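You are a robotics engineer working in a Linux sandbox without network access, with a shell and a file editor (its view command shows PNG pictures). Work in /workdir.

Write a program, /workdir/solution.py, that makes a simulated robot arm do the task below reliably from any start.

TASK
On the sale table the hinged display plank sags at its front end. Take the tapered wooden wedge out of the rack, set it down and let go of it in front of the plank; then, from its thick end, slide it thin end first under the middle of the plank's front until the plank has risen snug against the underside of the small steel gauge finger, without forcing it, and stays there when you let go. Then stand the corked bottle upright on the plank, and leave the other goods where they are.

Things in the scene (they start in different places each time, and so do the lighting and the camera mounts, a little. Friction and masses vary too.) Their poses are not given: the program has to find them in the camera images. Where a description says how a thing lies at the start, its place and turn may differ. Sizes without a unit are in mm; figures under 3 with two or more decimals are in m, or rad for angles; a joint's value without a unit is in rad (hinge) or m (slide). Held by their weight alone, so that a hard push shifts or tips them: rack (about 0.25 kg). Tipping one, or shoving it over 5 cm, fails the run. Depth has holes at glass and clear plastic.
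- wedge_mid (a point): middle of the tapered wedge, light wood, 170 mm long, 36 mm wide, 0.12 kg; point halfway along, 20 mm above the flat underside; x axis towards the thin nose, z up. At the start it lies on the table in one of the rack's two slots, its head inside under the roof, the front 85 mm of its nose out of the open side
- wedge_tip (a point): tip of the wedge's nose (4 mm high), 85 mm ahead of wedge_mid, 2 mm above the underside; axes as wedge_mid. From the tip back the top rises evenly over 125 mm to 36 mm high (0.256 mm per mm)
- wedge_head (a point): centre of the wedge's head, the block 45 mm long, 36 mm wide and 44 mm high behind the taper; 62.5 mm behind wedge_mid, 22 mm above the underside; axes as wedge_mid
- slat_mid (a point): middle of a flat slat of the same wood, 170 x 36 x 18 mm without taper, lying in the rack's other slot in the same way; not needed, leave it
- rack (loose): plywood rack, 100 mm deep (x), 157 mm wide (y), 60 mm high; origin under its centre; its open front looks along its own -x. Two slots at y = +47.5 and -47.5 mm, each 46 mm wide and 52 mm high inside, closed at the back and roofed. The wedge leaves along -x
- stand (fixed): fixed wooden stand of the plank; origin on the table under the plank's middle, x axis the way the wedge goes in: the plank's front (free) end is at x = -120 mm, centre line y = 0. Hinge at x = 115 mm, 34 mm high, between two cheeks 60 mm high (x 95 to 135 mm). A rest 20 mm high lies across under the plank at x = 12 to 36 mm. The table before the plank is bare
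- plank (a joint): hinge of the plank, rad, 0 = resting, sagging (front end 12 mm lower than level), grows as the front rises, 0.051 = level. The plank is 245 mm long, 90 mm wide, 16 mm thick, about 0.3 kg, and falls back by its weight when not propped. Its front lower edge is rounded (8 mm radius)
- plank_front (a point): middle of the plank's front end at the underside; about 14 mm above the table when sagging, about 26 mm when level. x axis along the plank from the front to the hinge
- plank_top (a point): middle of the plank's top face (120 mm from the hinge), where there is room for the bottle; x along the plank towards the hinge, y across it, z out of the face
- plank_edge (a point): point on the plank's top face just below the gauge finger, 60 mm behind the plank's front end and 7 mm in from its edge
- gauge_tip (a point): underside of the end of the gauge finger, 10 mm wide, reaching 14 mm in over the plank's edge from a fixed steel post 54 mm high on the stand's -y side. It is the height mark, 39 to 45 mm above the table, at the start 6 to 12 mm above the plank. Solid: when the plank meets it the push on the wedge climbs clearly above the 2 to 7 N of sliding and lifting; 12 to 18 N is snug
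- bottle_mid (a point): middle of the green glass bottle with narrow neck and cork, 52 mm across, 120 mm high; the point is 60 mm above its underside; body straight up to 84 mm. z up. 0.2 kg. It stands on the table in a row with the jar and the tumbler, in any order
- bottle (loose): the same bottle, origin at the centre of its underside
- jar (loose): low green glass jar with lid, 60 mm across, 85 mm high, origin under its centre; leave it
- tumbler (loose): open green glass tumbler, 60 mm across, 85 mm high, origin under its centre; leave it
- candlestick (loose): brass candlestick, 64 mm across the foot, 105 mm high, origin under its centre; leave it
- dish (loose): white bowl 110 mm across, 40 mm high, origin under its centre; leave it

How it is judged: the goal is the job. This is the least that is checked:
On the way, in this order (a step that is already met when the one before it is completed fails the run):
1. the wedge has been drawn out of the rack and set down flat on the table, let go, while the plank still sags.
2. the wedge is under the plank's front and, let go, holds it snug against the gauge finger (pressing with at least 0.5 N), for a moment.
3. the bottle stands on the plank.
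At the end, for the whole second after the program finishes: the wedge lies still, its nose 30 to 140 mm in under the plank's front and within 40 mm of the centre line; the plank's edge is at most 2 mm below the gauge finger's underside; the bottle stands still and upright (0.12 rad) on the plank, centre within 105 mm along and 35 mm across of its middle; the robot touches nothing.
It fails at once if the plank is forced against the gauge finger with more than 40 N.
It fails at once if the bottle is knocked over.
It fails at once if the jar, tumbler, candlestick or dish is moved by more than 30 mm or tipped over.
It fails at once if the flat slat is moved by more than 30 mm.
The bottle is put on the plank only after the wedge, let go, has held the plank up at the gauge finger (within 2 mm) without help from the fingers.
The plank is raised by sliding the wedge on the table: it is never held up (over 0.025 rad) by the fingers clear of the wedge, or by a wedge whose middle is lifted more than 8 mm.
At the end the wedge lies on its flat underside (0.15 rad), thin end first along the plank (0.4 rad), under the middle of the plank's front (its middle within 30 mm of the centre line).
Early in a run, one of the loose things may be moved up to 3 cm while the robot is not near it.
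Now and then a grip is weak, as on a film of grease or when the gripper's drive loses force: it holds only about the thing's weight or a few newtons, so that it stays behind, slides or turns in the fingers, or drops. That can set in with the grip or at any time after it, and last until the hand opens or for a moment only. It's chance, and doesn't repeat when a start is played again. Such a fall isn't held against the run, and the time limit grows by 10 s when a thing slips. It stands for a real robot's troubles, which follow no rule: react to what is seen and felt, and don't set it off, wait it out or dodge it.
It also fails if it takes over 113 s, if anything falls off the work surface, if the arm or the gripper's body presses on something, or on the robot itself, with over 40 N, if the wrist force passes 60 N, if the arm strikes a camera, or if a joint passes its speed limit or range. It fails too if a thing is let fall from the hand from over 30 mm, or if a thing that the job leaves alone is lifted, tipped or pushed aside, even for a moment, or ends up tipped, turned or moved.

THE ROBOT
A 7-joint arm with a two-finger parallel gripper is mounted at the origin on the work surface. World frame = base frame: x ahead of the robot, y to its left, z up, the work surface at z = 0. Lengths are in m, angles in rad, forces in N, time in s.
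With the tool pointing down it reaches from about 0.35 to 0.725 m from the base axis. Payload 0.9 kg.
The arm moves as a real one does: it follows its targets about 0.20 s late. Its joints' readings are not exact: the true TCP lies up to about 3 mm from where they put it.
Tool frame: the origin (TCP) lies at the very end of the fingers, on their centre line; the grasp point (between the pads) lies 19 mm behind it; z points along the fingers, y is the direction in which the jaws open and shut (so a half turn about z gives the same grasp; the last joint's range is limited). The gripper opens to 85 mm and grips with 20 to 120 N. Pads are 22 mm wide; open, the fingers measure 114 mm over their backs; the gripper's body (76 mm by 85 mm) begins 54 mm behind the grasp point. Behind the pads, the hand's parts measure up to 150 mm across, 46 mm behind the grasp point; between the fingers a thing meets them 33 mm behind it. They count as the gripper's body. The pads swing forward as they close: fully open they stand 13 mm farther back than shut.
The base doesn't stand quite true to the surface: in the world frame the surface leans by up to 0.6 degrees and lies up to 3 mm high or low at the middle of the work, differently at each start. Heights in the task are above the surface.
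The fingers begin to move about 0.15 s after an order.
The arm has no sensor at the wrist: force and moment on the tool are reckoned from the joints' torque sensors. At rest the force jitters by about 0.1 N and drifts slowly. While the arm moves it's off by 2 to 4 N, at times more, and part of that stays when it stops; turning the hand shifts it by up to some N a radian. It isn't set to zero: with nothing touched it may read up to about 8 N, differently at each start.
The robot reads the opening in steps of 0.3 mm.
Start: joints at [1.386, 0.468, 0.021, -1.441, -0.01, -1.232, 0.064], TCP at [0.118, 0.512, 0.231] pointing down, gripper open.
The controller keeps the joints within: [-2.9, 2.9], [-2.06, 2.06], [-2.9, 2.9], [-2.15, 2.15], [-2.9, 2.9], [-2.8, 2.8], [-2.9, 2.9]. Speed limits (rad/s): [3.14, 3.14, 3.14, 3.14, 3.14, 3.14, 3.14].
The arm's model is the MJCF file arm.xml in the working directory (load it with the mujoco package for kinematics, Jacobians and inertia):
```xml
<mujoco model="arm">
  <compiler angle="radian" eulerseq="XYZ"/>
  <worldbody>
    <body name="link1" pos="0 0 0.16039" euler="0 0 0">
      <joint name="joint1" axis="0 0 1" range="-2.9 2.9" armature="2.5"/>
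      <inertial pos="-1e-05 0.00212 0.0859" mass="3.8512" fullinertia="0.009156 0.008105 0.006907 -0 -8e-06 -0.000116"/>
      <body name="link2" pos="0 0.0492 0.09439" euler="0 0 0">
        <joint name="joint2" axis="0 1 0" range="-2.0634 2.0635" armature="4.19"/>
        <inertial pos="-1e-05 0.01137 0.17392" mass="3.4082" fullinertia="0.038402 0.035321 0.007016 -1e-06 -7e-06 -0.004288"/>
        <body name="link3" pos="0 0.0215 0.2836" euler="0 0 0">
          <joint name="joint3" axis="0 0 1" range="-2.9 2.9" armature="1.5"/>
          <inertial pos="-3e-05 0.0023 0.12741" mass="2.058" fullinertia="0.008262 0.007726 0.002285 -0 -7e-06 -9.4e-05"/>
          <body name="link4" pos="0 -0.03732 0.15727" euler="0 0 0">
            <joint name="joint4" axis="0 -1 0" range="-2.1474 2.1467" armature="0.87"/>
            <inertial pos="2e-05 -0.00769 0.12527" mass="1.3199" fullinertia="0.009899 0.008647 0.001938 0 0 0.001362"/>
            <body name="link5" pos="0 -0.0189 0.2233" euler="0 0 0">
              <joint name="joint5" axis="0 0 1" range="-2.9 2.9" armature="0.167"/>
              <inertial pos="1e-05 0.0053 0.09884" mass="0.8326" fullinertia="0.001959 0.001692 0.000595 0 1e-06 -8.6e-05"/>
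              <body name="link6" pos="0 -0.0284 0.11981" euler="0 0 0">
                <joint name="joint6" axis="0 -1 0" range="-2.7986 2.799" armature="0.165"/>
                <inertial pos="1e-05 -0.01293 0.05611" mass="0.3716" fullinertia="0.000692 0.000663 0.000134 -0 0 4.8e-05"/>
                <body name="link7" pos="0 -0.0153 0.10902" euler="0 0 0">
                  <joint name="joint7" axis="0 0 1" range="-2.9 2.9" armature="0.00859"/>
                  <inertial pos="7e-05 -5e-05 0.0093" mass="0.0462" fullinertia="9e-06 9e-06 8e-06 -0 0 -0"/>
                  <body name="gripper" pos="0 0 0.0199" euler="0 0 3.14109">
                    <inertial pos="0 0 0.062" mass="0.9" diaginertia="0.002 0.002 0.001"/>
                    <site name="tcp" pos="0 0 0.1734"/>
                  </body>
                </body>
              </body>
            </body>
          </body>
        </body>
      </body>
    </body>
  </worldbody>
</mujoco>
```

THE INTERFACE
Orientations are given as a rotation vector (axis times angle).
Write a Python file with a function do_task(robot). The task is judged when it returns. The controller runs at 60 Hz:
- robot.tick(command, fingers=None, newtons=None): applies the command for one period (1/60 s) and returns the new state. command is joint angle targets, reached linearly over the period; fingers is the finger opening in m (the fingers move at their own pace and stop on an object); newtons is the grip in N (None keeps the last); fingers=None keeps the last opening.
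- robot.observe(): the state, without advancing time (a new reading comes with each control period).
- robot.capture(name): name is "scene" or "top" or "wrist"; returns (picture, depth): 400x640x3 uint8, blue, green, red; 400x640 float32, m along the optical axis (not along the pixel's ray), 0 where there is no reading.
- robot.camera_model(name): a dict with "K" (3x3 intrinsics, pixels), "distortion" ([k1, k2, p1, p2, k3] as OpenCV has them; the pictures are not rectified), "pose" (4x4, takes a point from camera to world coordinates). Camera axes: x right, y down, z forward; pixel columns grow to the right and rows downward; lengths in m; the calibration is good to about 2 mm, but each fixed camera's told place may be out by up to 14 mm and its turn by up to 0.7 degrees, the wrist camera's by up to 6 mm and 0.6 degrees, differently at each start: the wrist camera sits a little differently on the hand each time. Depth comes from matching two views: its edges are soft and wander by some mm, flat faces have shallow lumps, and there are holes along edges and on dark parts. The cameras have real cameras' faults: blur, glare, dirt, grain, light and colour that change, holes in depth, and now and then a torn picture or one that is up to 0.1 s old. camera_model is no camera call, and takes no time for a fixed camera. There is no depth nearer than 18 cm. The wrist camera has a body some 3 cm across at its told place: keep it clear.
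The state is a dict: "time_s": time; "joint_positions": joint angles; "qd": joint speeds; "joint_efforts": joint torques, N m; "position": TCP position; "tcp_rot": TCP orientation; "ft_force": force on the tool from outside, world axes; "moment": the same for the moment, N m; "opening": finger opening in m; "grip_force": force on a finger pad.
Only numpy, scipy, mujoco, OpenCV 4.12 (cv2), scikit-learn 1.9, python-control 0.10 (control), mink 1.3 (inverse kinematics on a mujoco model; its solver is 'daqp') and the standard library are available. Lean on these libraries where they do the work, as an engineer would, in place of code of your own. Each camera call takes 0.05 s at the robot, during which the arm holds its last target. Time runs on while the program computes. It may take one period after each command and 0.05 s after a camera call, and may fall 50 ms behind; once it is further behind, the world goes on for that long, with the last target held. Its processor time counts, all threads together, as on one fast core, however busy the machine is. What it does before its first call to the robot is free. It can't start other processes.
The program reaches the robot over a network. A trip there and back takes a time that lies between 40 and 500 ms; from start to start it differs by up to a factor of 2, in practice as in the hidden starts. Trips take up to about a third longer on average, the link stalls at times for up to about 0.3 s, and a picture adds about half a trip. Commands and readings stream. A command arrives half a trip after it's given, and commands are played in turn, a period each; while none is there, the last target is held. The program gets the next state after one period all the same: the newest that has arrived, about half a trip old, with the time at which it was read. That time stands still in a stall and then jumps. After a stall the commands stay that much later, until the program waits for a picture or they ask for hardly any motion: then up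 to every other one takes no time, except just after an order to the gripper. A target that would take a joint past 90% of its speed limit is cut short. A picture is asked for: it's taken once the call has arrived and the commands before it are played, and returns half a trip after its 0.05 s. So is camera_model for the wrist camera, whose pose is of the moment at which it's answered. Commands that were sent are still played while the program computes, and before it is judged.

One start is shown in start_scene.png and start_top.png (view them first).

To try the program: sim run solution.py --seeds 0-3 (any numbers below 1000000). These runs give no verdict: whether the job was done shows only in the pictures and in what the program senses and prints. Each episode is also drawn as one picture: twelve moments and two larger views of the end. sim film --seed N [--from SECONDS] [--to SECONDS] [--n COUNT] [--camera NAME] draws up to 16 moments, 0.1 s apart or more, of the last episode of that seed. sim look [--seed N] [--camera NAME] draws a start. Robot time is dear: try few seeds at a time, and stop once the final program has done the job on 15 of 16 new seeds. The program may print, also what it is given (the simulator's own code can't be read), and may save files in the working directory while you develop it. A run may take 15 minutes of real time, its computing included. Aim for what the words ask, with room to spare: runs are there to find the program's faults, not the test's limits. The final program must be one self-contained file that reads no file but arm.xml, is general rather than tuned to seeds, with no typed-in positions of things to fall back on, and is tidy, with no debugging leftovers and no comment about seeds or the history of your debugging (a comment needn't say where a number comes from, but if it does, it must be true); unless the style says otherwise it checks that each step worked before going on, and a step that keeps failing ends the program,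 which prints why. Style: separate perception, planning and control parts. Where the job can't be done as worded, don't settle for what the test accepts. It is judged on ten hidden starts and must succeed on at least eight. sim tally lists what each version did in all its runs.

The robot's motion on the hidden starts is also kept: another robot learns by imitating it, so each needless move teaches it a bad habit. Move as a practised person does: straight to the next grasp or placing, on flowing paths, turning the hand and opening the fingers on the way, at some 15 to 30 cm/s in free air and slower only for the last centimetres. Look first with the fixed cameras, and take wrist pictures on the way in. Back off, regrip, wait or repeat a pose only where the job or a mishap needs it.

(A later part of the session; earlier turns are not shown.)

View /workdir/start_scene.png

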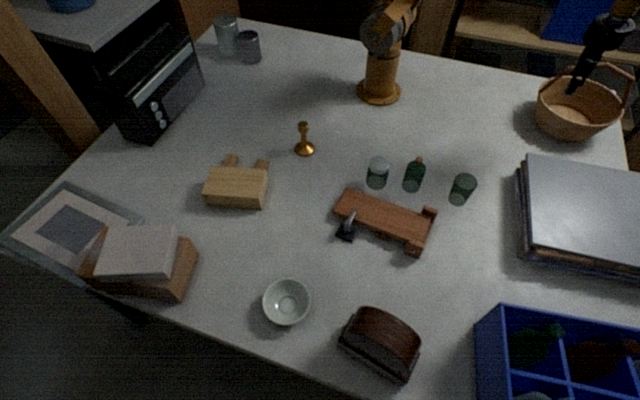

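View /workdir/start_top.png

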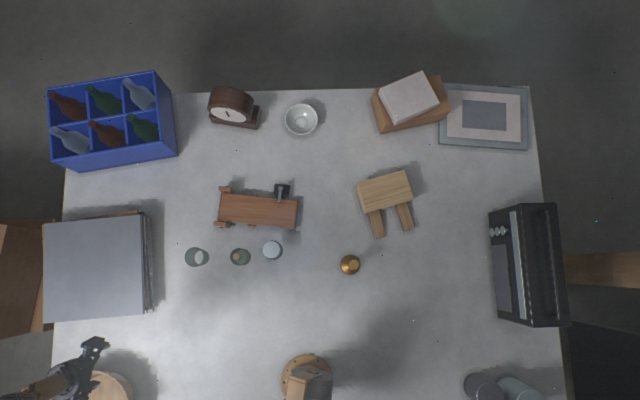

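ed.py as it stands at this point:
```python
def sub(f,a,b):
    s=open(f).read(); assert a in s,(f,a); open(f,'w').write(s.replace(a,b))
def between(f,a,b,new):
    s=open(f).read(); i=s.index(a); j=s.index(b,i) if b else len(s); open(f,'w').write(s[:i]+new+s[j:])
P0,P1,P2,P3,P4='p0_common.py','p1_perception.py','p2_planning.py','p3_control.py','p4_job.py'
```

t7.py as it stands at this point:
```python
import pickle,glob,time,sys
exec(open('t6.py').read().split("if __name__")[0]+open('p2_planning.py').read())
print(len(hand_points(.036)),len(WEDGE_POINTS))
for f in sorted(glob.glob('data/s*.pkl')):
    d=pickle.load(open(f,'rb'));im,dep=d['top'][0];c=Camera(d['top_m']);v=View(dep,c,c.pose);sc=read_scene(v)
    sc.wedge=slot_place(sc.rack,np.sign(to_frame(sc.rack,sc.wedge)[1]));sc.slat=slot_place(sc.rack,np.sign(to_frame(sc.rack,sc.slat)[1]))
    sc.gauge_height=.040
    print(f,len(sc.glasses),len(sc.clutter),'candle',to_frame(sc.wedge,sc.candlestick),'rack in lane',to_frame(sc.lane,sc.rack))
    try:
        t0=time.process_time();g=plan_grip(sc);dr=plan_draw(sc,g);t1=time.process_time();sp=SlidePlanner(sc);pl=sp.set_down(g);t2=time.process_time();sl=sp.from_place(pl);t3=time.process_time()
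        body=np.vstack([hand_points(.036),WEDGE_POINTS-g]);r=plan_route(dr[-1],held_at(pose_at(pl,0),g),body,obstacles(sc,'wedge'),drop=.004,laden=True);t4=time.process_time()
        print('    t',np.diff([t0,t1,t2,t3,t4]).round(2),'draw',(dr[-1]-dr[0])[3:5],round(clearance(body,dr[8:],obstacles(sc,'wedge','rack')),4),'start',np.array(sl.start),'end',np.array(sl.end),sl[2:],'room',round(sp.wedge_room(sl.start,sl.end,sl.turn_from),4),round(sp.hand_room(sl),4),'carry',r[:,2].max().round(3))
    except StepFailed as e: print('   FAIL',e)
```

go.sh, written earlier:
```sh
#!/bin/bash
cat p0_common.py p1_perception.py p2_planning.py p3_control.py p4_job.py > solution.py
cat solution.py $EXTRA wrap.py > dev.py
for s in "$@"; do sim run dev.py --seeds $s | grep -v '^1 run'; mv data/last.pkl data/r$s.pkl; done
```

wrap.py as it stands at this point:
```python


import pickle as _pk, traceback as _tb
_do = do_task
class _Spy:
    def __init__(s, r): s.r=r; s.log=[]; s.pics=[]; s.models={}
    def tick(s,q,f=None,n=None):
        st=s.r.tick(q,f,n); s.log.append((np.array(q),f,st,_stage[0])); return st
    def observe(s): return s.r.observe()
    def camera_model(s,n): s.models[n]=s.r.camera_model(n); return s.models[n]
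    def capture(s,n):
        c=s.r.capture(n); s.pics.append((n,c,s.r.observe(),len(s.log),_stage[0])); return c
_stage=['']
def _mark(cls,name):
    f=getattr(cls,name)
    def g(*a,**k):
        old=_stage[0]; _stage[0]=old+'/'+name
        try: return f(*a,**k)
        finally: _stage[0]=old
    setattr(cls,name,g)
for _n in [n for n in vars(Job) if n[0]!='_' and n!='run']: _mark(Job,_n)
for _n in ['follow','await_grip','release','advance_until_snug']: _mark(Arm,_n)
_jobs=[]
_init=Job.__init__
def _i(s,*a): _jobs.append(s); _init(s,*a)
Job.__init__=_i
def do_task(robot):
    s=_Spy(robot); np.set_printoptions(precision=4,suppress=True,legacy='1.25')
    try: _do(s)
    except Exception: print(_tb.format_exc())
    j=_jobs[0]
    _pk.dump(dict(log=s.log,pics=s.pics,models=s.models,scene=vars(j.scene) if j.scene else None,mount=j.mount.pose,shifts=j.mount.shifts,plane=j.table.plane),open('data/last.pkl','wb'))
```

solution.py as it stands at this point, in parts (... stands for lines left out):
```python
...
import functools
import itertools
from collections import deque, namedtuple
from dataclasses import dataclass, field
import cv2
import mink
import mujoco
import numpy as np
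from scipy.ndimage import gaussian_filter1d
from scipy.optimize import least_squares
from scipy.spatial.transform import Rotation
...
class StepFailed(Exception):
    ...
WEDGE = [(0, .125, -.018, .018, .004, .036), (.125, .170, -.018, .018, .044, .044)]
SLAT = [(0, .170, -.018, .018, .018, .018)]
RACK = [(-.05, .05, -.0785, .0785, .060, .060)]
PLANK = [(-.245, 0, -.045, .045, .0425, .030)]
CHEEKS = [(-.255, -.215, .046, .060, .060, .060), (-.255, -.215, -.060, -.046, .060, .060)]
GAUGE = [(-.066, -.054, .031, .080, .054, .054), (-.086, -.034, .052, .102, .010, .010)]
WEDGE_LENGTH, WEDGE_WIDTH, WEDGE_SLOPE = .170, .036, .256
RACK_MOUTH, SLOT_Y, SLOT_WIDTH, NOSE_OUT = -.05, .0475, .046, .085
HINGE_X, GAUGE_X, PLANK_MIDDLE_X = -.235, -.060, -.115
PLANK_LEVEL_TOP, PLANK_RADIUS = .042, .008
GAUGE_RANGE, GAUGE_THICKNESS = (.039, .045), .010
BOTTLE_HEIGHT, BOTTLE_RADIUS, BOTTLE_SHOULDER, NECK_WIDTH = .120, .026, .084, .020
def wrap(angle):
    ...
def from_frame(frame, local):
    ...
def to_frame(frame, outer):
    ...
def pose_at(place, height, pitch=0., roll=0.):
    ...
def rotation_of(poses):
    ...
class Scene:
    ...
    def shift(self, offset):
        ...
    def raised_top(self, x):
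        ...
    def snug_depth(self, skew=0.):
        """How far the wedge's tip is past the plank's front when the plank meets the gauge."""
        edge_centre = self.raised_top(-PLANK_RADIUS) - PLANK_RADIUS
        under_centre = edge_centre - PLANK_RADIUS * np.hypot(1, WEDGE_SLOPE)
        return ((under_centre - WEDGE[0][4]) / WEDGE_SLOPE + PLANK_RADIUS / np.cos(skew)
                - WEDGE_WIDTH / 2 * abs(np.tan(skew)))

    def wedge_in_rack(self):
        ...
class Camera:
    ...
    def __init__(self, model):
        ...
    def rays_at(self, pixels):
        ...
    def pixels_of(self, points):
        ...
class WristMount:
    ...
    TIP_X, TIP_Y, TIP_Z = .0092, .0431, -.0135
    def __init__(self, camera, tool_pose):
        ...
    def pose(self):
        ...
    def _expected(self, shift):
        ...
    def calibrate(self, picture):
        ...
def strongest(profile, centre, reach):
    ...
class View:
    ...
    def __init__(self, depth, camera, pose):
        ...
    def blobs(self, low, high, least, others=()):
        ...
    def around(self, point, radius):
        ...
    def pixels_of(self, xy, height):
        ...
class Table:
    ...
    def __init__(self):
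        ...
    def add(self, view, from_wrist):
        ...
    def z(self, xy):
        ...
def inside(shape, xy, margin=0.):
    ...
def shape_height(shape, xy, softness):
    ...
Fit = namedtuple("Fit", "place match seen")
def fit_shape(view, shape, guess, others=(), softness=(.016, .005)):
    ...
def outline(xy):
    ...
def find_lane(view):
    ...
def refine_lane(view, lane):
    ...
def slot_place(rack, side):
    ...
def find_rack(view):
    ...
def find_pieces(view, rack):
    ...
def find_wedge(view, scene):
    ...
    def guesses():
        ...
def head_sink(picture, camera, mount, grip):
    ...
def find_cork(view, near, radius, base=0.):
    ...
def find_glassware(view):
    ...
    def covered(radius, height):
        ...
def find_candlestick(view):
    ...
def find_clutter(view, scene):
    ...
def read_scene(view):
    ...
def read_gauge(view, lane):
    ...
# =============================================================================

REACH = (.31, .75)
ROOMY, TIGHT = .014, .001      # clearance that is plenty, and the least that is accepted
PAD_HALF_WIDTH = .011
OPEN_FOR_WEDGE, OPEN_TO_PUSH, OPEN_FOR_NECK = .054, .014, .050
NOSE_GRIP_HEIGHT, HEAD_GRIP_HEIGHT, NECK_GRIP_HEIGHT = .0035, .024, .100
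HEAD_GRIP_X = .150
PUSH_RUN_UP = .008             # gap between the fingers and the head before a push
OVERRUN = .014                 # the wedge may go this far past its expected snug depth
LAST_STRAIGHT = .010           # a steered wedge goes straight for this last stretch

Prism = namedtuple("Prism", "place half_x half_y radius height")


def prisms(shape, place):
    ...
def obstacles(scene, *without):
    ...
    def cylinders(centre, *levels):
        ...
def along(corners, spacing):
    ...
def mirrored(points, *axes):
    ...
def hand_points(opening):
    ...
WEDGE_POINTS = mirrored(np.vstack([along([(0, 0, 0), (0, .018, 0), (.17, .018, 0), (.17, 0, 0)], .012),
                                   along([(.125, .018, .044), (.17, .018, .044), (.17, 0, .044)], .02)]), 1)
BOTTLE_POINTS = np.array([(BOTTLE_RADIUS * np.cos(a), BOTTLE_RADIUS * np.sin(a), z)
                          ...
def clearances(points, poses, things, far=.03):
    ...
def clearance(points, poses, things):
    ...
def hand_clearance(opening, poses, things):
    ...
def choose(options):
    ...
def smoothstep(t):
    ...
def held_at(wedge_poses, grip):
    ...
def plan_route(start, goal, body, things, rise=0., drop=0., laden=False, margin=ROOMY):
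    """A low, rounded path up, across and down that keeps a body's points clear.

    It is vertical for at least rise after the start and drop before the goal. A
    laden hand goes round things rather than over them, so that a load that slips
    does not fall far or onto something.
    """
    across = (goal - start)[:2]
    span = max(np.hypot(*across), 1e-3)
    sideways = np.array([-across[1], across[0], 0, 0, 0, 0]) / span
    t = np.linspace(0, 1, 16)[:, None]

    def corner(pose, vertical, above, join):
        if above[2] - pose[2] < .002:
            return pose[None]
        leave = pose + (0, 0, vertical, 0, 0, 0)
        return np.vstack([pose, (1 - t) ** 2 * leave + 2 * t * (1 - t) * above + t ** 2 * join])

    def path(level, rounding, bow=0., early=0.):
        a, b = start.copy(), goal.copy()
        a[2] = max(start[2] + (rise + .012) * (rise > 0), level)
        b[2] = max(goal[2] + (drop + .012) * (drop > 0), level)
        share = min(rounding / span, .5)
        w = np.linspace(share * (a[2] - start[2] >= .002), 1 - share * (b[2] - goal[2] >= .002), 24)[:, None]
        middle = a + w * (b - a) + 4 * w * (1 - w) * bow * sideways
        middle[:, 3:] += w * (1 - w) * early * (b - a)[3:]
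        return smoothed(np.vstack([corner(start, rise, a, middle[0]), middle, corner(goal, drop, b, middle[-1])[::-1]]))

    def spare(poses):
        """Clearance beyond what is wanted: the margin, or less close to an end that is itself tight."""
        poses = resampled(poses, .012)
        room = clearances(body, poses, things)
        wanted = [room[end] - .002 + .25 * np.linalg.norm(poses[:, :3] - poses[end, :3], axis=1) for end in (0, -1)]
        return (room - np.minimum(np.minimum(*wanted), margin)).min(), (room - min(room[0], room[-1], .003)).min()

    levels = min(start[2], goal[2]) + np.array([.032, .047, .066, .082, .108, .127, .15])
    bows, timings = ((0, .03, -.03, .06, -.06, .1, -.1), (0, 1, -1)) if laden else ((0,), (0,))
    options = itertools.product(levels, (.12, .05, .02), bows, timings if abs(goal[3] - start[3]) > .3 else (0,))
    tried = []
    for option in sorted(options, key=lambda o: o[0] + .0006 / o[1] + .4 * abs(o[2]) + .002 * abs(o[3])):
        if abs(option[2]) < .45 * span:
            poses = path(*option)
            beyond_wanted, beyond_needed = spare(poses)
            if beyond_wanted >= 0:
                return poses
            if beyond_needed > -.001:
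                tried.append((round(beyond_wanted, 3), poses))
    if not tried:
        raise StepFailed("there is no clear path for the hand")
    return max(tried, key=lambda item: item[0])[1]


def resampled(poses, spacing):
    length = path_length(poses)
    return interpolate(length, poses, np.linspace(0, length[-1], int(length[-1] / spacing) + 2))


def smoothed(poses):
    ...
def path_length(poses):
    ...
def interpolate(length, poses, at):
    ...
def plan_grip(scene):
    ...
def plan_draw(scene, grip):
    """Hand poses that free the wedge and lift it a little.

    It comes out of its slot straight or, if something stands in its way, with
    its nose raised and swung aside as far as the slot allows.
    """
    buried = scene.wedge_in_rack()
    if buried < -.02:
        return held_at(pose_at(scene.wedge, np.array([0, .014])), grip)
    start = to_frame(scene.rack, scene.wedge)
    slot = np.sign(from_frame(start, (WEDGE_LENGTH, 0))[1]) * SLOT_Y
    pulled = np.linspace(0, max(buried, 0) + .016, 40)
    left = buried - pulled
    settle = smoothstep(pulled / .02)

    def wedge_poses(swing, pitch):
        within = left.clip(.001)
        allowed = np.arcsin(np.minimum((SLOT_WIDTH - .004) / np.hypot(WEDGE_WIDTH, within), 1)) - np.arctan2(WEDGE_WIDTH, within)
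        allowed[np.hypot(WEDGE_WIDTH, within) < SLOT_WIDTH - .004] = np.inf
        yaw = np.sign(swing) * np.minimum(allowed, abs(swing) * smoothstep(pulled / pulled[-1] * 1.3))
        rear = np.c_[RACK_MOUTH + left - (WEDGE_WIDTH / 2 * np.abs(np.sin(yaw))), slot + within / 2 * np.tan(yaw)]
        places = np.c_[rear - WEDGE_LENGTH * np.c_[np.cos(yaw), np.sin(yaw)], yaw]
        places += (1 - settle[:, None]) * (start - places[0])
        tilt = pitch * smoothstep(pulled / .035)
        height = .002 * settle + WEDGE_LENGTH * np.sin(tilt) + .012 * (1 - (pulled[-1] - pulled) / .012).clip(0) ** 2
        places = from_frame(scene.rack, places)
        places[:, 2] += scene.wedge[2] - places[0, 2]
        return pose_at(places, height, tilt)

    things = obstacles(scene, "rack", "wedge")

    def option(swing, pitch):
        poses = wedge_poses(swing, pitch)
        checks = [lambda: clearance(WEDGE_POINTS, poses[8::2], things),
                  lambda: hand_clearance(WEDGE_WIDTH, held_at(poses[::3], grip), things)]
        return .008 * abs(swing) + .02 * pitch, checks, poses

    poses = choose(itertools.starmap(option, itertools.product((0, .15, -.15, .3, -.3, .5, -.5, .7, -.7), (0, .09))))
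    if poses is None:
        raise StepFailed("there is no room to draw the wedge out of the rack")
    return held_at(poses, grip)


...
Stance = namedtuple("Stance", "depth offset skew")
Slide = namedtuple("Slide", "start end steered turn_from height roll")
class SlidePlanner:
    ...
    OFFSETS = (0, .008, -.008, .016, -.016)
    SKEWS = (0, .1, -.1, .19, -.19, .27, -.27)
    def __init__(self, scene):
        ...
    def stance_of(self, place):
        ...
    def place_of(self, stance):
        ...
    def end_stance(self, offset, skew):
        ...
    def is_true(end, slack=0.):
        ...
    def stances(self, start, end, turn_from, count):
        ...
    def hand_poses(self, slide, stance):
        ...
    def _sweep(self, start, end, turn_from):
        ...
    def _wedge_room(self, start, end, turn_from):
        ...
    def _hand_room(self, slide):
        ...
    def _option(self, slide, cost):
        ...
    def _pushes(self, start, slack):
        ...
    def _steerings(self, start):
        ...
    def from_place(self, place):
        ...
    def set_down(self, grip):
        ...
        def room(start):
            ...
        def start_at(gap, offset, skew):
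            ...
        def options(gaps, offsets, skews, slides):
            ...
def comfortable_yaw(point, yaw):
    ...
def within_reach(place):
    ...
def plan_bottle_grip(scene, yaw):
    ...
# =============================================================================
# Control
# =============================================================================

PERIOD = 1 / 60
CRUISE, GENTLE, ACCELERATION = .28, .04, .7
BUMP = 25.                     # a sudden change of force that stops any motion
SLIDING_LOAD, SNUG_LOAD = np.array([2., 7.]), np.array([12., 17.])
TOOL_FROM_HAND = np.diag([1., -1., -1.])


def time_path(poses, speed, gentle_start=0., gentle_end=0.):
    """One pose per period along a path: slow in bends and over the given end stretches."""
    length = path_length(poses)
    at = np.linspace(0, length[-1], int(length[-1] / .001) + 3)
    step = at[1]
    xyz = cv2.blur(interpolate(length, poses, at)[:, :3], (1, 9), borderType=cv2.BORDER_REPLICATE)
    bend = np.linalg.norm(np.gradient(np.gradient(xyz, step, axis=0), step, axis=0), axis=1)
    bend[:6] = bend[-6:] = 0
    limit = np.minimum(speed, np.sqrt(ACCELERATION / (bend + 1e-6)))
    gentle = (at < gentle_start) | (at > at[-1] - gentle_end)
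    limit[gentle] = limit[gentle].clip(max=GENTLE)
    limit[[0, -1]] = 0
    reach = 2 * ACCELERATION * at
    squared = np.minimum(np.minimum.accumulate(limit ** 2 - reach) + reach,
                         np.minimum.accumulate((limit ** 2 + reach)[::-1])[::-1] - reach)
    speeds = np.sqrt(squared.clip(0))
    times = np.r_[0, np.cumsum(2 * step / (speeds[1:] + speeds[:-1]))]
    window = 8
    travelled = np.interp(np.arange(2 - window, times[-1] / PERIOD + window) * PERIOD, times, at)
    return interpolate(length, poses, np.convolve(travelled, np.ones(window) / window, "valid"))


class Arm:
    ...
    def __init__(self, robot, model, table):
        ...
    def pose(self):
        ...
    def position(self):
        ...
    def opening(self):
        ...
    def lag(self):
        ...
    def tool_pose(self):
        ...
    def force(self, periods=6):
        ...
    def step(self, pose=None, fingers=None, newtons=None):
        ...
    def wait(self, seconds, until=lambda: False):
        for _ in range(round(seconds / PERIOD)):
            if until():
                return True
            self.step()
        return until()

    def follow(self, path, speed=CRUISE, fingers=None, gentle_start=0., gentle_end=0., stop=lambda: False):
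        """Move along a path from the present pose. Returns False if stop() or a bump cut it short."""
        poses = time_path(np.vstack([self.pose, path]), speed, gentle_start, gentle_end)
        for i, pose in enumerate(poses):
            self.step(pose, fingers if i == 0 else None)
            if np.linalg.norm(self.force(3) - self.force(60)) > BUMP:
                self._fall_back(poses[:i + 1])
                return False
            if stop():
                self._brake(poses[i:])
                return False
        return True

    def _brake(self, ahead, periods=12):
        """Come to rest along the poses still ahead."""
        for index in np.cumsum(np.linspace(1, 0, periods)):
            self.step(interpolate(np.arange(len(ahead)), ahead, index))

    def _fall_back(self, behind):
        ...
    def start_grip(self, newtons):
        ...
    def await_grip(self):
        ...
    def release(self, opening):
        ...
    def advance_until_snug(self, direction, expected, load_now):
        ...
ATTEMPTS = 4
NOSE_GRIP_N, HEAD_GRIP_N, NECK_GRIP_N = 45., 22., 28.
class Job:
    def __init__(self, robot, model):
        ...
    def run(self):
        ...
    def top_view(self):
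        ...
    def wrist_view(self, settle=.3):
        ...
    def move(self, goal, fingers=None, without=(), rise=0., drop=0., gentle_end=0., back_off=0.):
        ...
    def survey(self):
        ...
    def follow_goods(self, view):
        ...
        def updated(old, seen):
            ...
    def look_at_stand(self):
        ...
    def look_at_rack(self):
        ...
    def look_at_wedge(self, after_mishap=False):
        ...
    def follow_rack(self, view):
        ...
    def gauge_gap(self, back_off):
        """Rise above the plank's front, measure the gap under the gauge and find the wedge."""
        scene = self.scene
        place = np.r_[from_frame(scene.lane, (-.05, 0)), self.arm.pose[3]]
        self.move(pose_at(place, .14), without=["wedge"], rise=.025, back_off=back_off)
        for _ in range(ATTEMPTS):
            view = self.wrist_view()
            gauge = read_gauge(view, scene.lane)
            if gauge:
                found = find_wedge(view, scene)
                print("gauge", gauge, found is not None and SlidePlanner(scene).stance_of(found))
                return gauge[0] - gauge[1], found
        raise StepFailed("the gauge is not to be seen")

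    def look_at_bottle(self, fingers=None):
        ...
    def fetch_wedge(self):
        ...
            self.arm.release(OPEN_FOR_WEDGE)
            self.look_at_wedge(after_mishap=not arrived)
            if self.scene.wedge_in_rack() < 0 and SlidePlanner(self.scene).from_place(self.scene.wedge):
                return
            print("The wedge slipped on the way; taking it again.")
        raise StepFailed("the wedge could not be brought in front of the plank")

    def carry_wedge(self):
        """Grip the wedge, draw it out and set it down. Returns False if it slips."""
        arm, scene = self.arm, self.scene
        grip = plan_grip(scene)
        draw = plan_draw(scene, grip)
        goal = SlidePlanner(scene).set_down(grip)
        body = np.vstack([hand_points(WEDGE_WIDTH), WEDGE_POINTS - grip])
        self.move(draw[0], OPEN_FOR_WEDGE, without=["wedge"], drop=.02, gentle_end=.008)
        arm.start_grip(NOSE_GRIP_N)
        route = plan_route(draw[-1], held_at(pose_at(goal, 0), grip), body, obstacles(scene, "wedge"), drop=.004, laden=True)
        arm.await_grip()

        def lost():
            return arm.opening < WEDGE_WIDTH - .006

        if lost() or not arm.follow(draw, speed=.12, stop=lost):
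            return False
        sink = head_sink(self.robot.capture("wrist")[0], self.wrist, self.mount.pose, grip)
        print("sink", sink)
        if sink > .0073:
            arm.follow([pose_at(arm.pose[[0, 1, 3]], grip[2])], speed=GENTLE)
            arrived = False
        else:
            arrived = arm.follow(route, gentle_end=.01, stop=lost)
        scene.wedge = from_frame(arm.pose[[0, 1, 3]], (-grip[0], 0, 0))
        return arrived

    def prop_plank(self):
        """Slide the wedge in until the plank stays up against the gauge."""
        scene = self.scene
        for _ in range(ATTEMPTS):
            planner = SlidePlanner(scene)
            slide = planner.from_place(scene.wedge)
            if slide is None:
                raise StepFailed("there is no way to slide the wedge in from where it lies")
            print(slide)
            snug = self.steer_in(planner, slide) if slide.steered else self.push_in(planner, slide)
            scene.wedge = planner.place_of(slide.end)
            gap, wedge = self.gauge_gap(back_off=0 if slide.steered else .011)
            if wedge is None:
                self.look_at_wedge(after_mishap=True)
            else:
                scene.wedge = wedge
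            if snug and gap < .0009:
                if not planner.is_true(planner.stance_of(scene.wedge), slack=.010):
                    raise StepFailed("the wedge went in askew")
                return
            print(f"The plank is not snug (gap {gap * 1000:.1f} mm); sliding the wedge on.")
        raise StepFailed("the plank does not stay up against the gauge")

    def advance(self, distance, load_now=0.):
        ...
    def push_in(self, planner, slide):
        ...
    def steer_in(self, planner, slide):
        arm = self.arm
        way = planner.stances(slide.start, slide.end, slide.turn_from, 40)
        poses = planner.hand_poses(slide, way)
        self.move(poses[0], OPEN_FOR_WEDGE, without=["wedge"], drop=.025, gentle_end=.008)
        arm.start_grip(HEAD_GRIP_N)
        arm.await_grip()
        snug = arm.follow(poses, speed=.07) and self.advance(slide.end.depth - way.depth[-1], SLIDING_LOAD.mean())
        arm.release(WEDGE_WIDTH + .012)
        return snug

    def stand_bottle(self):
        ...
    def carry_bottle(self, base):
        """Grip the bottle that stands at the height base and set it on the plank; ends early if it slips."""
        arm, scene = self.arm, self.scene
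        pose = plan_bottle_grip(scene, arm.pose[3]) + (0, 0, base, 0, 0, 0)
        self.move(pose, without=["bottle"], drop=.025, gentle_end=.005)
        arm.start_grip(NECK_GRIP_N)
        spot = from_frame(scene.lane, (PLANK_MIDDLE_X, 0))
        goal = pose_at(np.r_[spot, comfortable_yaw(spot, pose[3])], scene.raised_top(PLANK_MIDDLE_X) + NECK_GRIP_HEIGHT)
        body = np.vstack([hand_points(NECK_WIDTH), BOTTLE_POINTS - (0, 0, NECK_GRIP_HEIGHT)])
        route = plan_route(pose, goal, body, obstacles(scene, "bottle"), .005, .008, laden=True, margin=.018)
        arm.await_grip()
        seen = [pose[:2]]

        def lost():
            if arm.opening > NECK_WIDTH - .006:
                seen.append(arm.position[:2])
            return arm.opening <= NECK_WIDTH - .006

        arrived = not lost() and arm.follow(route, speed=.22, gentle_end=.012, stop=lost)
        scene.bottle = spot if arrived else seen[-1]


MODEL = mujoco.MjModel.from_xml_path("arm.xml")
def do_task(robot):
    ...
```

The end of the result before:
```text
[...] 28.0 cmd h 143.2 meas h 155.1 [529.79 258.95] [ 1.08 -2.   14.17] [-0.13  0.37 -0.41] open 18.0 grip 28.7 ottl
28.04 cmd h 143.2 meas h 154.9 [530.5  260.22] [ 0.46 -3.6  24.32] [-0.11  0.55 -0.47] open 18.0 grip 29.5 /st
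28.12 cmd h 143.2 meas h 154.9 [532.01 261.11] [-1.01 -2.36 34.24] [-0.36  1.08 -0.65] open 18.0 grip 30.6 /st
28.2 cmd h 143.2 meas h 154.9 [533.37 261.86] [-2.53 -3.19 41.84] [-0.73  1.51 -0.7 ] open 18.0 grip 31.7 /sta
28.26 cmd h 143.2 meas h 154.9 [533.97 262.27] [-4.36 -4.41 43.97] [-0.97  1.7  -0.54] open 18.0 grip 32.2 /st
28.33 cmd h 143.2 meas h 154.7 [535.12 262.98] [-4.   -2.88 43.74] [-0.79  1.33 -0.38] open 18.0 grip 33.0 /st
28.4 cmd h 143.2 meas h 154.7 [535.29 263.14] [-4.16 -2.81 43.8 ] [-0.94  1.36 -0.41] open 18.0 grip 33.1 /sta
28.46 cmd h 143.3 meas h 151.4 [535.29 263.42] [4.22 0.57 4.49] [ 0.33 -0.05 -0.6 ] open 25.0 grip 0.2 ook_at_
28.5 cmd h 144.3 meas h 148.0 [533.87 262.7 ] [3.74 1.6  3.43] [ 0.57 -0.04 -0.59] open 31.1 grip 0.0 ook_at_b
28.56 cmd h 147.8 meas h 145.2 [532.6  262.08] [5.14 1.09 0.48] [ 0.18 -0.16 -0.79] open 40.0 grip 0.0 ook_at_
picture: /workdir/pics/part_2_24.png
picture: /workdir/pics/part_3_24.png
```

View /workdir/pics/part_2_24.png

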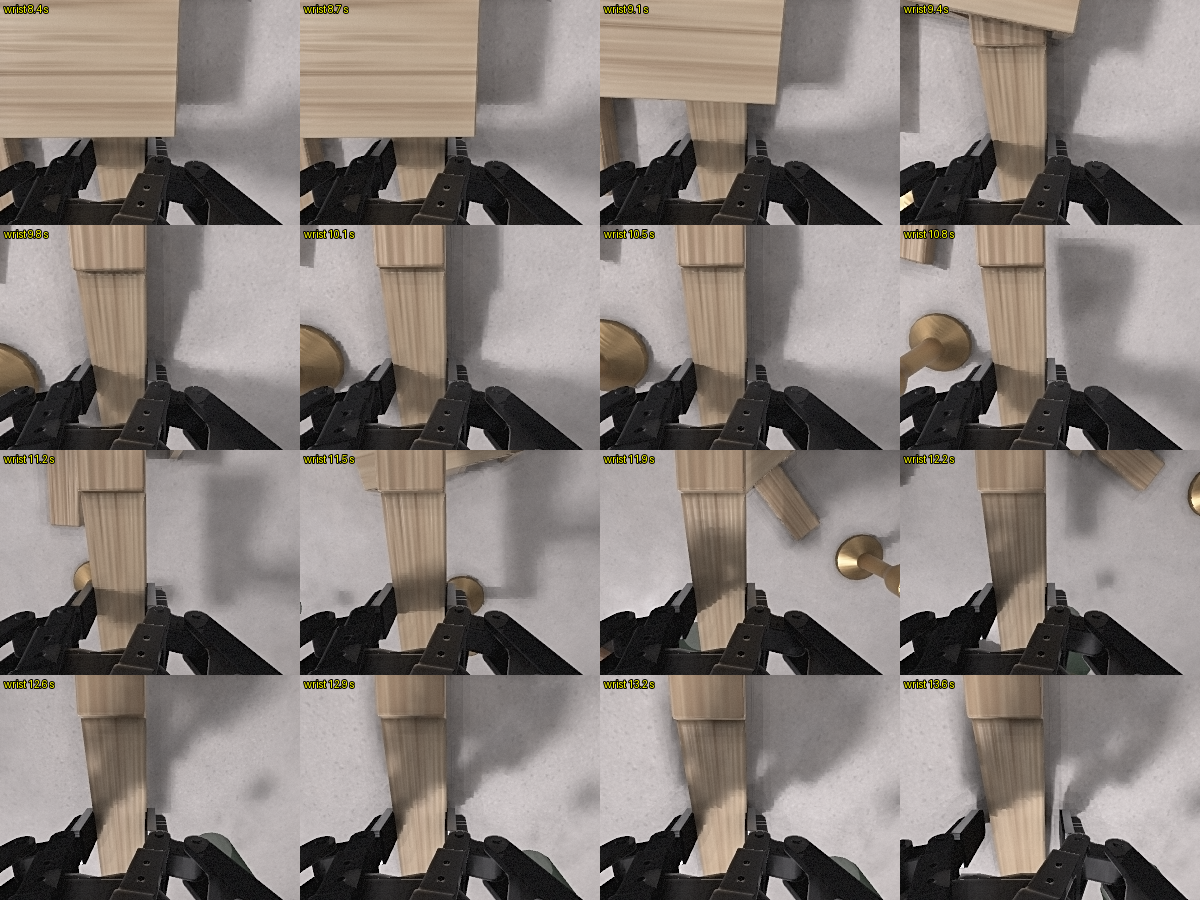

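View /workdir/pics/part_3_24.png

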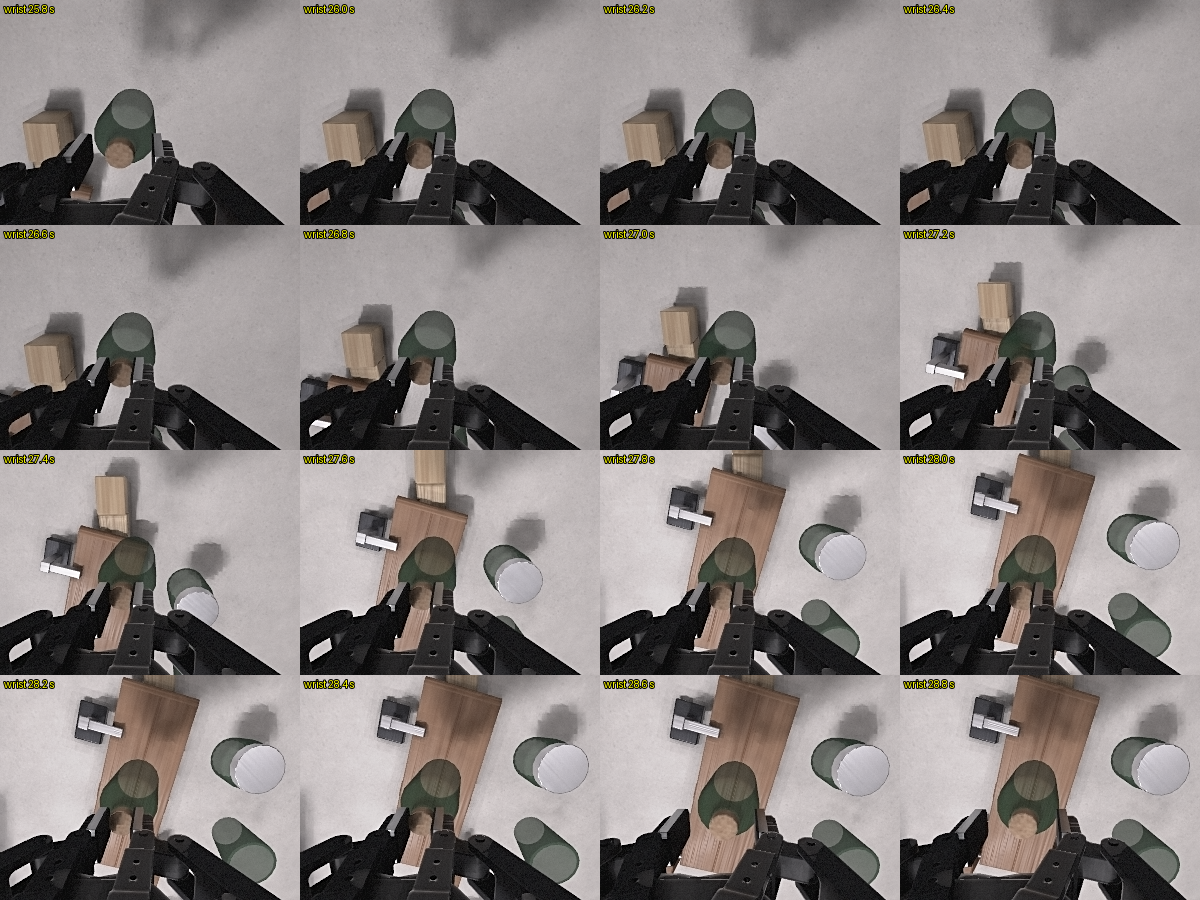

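```bash
cd /workdir; python - <<'E'
from ed import *
between(P2,'    options = itertools.product(levels, (.12','def resampled','''    options = sorted(itertools.product(levels, bows, timings if abs(goal[3] - start[3]) > .3 else (0,)),
                     key=lambda o: o[0] + .4 * abs(o[1]) + .002 * abs(o[2]))
    tried = []
    for tightest, (level, bow, early) in itertools.product((.04, .012), options):
        if abs(bow) < .45 * span:
            poses = path(level, tightest, bow, early)
            beyond_wanted, beyond_needed = spare(poses)
            if beyond_wanted >= 0:
                rounder = (path(level, rounding, bow, early) for rounding in (.13, .08))
                return next((p for p in rounder if spare(p)[0] >= 0), poses)
            if beyond_needed > -.001:
                tried.append((round(beyond_wanted, 3), poses))
    if not tried:
        raise StepFailed("there is no clear path for the hand")
    return max(tried, key=lambda item: item[0])[1]


''')
sub(P2,"def path(level, rounding, bow=0., early=0.):","def path(level, rounding, bow, early):")
sub(P2,"height = .002 * settle +","height = (SQUEEZE_OUT + .002) * settle +")
sub(P2,"np.array([0, .014])), grip)","np.array([0, SQUEEZE_OUT + .014])), grip)")
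sub(P2,"HEAD_GRIP_X = .150\n","HEAD_GRIP_X = .150\nSQUEEZE_OUT = .002             # the pads carry the wedge this far forward as they tighten\n")
sub(P4,"pose_at(goal, 0), grip)","pose_at(goal, SQUEEZE_OUT), grip)")
sub(P4,"grip[2])], speed=GENTLE)","grip[2] + SQUEEZE_OUT)], speed=GENTLE)")
between(P3,'    def follow(','    def _brake','''    def follow(self, path, speed=CRUISE, fingers=None, gentle_end=0., stop=lambda: False, lift=lambda: 0.):
        """Move along a path from the present pose, lift() higher than planned.

        Returns False if stop() or a bump cut the motion short.
        """
        poses = time_path(np.vstack([self.pose, path]), speed, gentle_end)
        lifted = 0.
        for i, pose in enumerate(poses):
            rise = np.clip(lift() - lifted, 0, GENTLE * PERIOD)
            poses[i:, 2] += rise
            lifted += rise
            self.step(pose, fingers if i == 0 else None)
            if np.linalg.norm(self.force(3) - self.force(60)) > BUMP:
                self._fall_back(poses[:i + 1])
                return False
            if stop():
                self._brake(poses[i:])
                return False
        return True

    def lower_until_touch(self, lowest):
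        """Go down slowly until the load meets something, at most to the height lowest."""
        free = self.force(30)[2]
        while self.pose[2] > lowest and self.force()[2] - free < TOUCH:
            self.step(self.pose - (0, 0, .010 * PERIOD, 0, 0, 0))

''')
sub(P3,"speed, gentle_start=0., gentle_end=0.):","speed, gentle_end):")
sub(P3,"over the given end stretches","over the last gentle_end")
sub(P3,"(at < gentle_start) | (at > at[-1] - gentle_end)","at > at[-1] - gentle_end")
sub(P3,"SLIDING_LOAD, SNUG","TOUCH = 5.                     # a rise of force that means a load has been set down\nSLIDING_LOAD, SNUG")
between(P4,'        seen = [pose[:2]]','MODEL = ','''        gripped, last_held = arm.opening, [pose[:2]]

        def lost():
            if arm.opening > NECK_WIDTH - .006:
                last_held[0] = arm.position[:2]
            return arm.opening <= NECK_WIDTH - .006

        def slid():
            """The fingers close a little as the neck slides towards their tips."""
            return min(8 * (gripped - arm.opening) + .003, .019) if gripped - arm.opening > .00045 else 0.

        arrived = not lost() and arm.follow(route, speed=.22, gentle_end=.012, stop=lost, lift=slid)
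        if arrived:
            print("slid", slid())
            arm.lower_until_touch(goal[2] + .0005)
        scene.bottle = spot if arrived else last_held[0]


''')
sub(P4,"margin=.018","margin=.022")
sub(P0,"- WEDGE_WIDTH / 2 * abs(np.tan(skew)))","- WEDGE_WIDTH / 4 * abs(np.tan(skew)))")
sub(P4,"snug = arm.follow(poses, speed=.07) and self.advance(slide.end.depth - way.depth[-1], SLIDING_LOAD.mean())","""snug = (arm.follow(poses, speed=.07, stop=self.wedge_lost)
                and self.advance(slide.end.depth - way.depth[-1], SLIDING_LOAD.mean()))""")
sub(P4,'''
        def lost():
            return arm.opening < WEDGE_WIDTH - .006

        if lost() or not arm.follow(draw, speed=.12, stop=lost):''','''        if self.wedge_lost() or not arm.follow(draw, speed=.12, stop=self.wedge_lost):''')
sub(P4,"gentle_end=.01, stop=lost)","gentle_end=.01, stop=self.wedge_lost)")
sub(P4,"    def carry_wedge(self):","    def wedge_lost(self):\n        return self.arm.opening < WEDGE_WIDTH - .006\n\n    def carry_wedge(self):")
sub(P4,"            print(slide)\n","            print('slide',np.array(slide.start),np.array(slide.end),slide[2:])\n")
sub(P4,"SlidePlanner(scene).stance_of(found))","np.array(SlidePlanner(scene).stance_of(found)))")
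sub('wrap.py',"    j=_jobs[0]\n","""    j=_jobs[0]
    ev=[];last=None
    for q,f,st,stage in s.log:
        k=stage.split('/')
        if k[-1] in('follow','advance_until_snug') and k[-2]!='move' and 'push_in' not in stage:
            e=(k[-2],round(st['opening']*1e3),round(st['grip_force']/10)*10)
            if e!=last: ev.append((round(st['time_s'],1),)+e); last=e
    print('GRIP',' '.join('%s:%s/%d/%d'%(t,n[-6:],o,g) for t,n,o,g in ev[:30]))
""")
E
OMP_NUM_THREADS=1 python t7.py | grep -v ^data | awk '{printf "%s %s; ", $5,$NF}'; ./go.sh 45 49 3 34 100 101
```

```text
 47; 0.67] 0.111; 0.57] 0.111; 0.3] 0.036; 0.29] 0.13; 0.51] 0.13; 0.01] 0.036; 0.58] 0.13; 0.54] 0.036; 0.2 0.13; 0.56] 0.111; 0.57] 0.111; 0.11] 0.111; 0.43] 0.035; 0.32] 0.036; 0.56] 0.111; 0.57] 0.153; 0.55] 0.111; 0.13] 0.111; seed 45: ran (17.48 s, 0.95 s of it while the program computed)
  peaks (forces smoothed over 0.04 s; joint_speed as a share of its limit): {'wrist_N': 19.75, 'joint_speed': 0.75}
  printed:
    gauge (0.043439724, 0.03292712100535597) [-0.0155  0.0114]
    rack [-0.0023  0.0011  0.0139] [-0.1307  0.0487 -0.0091]
    sink 0.003720547938714761
    wedge [ 0.0022 -0.0011  0.0065]
    slide [-0.0181  0.0068  0.1965] [0.0986 0.0068 0.1965] (False, 0.0, 0.028, -0.3)
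    Stopped: the arm cannot reach [ 0.681 -0.203  0.132 -1.257  0.    -0.236].
    GRIP 8.6:_wedge/35/50
seed 45 drawn, picture: /workdir/pics/film_31_45.png
seed 49: ran (32.36 s, 0.68 s of it while the program computed)
  peaks (forces smoothed over 0.04 s; joint_speed as a share of its limit): {'wrist_N': 14.93, 'joint_speed': 0.47}
  printed:
    gauge (0.04346714, 0.03320698181718596) [-0.004  0.002]
    rack [ 0.0049 -0.0005  0.0295] [-0.134  -0.0462 -0.0085]
    sink -0.0007956781033303357
    wedge [ 0.0022  0.001  -0.0084]
    slide [-0.0793  0.0017  0.2616] [0.0982 0.0017 0.2616] (False, 0.0, 0.016, -0.3)
    snug True [-0.001   0.0039 -0.7614 -0.7614  2.0659]
    gauge (0.043330707, 0.04360350770772695) [0.0985 0.0035 0.2587]
    cork [-0.0011  0.0012] 0.0
    slid 0.0
    cork [0.0006 0.0023] 0.04300604
    GRIP 9.5:_wedge/35/50 27.5:bottle/20/30
seed 49 drawn, picture: /workdir/pics/film_32_49.png
seed 3: ran (29.98 s, 1.0 s of it while the program computed)
  peaks (forces smoothed over 0.04 s; joint_speed as a share of its limit): {'wrist_N': 16.93, 'joint_speed': 0.49}
  printed:
    gauge (0.041934974, 0.033204316005549406) [-0.0017  0.0082]
    rack [-0.0033  0.0063 -0.0209] [-0.1306  0.0488 -0.008 ]
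    sink 0.0006887617400350918
    wedge [ 0.0003  0.0018 -0.0206]
    slide [-0.014   0.0021  0.0794] [0.0919 0.0021 0.0794] (False, 0.0, 0.016, -0.55)
    snug True [0.0004 0.0058 2.0386 2.0386 5.8784]
    gauge (0.041969858, 0.042068150335437926) [0.0929 0.0029 0.0757]
    cork [-0.0013  0.0021] 0.0
    slid 0.0
    cork [-0.0001 -0.0007] 0.04195541
    GRIP 8.6:_wedge/35/50 25.1:bottle/20/30
seed 3 drawn, picture: /workdir/pics/film_33_3.png
seed 34: ran (30.31 s, 0.89 s of it while the program computed)
  peaks (forces smoothed over 0.04 s; joint_speed as a share of its limit): {'wrist_N': 15.63, 'joint_speed': 0.59}
  printed:
    gauge (0.044106305, 0.03297428555210908) [0.0027 0.0096]
    rack [-0.004   0.0037 -0.0401] [-0.1313  0.0468  0.0099]
    sink 0.0011160696731549035
    wedge [ 0.0023 -0.001  -0.0026]
    slide [-0.0195 -0.017  -0.2726] [ 0.1014 -0.017  -0.2726] (False, 0.0, 0.016, 0.3)
    snug True [-0.0005  0.0055 -0.6253 -0.7137  1.2863]
    gauge (0.04369209, 0.04403350712889545) [ 0.1008 -0.0184 -0.2717]
    cork [-0.0005  0.0016] 0.0
    slid 0.0
    cork [-0.0008  0.0005] 0.043444324
    GRIP 8.8:_wedge/35/50 25.4:bottle/20/30
seed 34 drawn, picture: /workdir/pics/film_34_34.png
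seed 100: ran (32.07 s, 0.93 s of it while the program computed)
  peaks (forces smoothed over 0.04 s; joint_speed as a share of its limit): {'wrist_N': 16.98, 'joint_speed': 0.63}
  printed:
    gauge (0.043057524, 0.03287049228097037) [0.002  0.0201]
    rack [ 0.     -0.     -0.0289] [-0.1317  0.048   0.0011]
    sink 0.004110144895049151
    wedge [ 0.0005 -0.0004 -0.0008]
    slide [-0.0125 -0.0004 -0.0008] [ 0.0983 -0.0004 -0.0008] (False, 0.0, 0.016, 0)
    snug True [ 0.0032  0.007  -2.835  -2.835   0.261 ]
    gauge (0.042918853, 0.04325466593545871) [ 0.101  -0.0007 -0.0175]
    cork [-0.0004  0.0028] 0.0
    slid 0.0
    cork [0.0002 0.0004] 0.04272516
    GRIP 9.3:_wedge/35/50 26.4:bottle/19/30
seed 100 drawn, picture: /workdir/pics/film_35_100.png
seed 101: ran (33.59 s, 1.25 s of it while the program computed)
  peaks (forces smoothed over 0.04 s; joint_speed as a share of its limit): {'wrist_N': 15.67, 'joint_speed': 0.63}
  printed:
    gauge (0.044055693, 0.03292257045029036) [-0.0024  0.0051]
    rack [-0.0017 -0.0019  0.0212] [-0.1303  0.0489 -0.0149]
    sink 0.0033683997035479423
    wedge [ 0.0017 -0.0002 -0.002 ]
    slide [-0.0191 -0.0082 -0.272 ] [ 0.1011 -0.0082 -0.272 ] (False, 0.0, 0.028, 0.3)
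    snug True [-0.0017  0.0042  8.1619  8.1619 10.6108]
    gauge (0.043874152, 0.04372435910623804) [ 0.0995 -0.0084 -0.2693]
    cork [-0.0004 -0.0001] 0.0
    slid 0.0
    cork [-0.0001  0.0006] 0.04340962
    GRIP 9.4:_wedge/35/50 27.1:bottle/20/30
seed 101 drawn, picture: /workdir/pics/film_36_101.png
```

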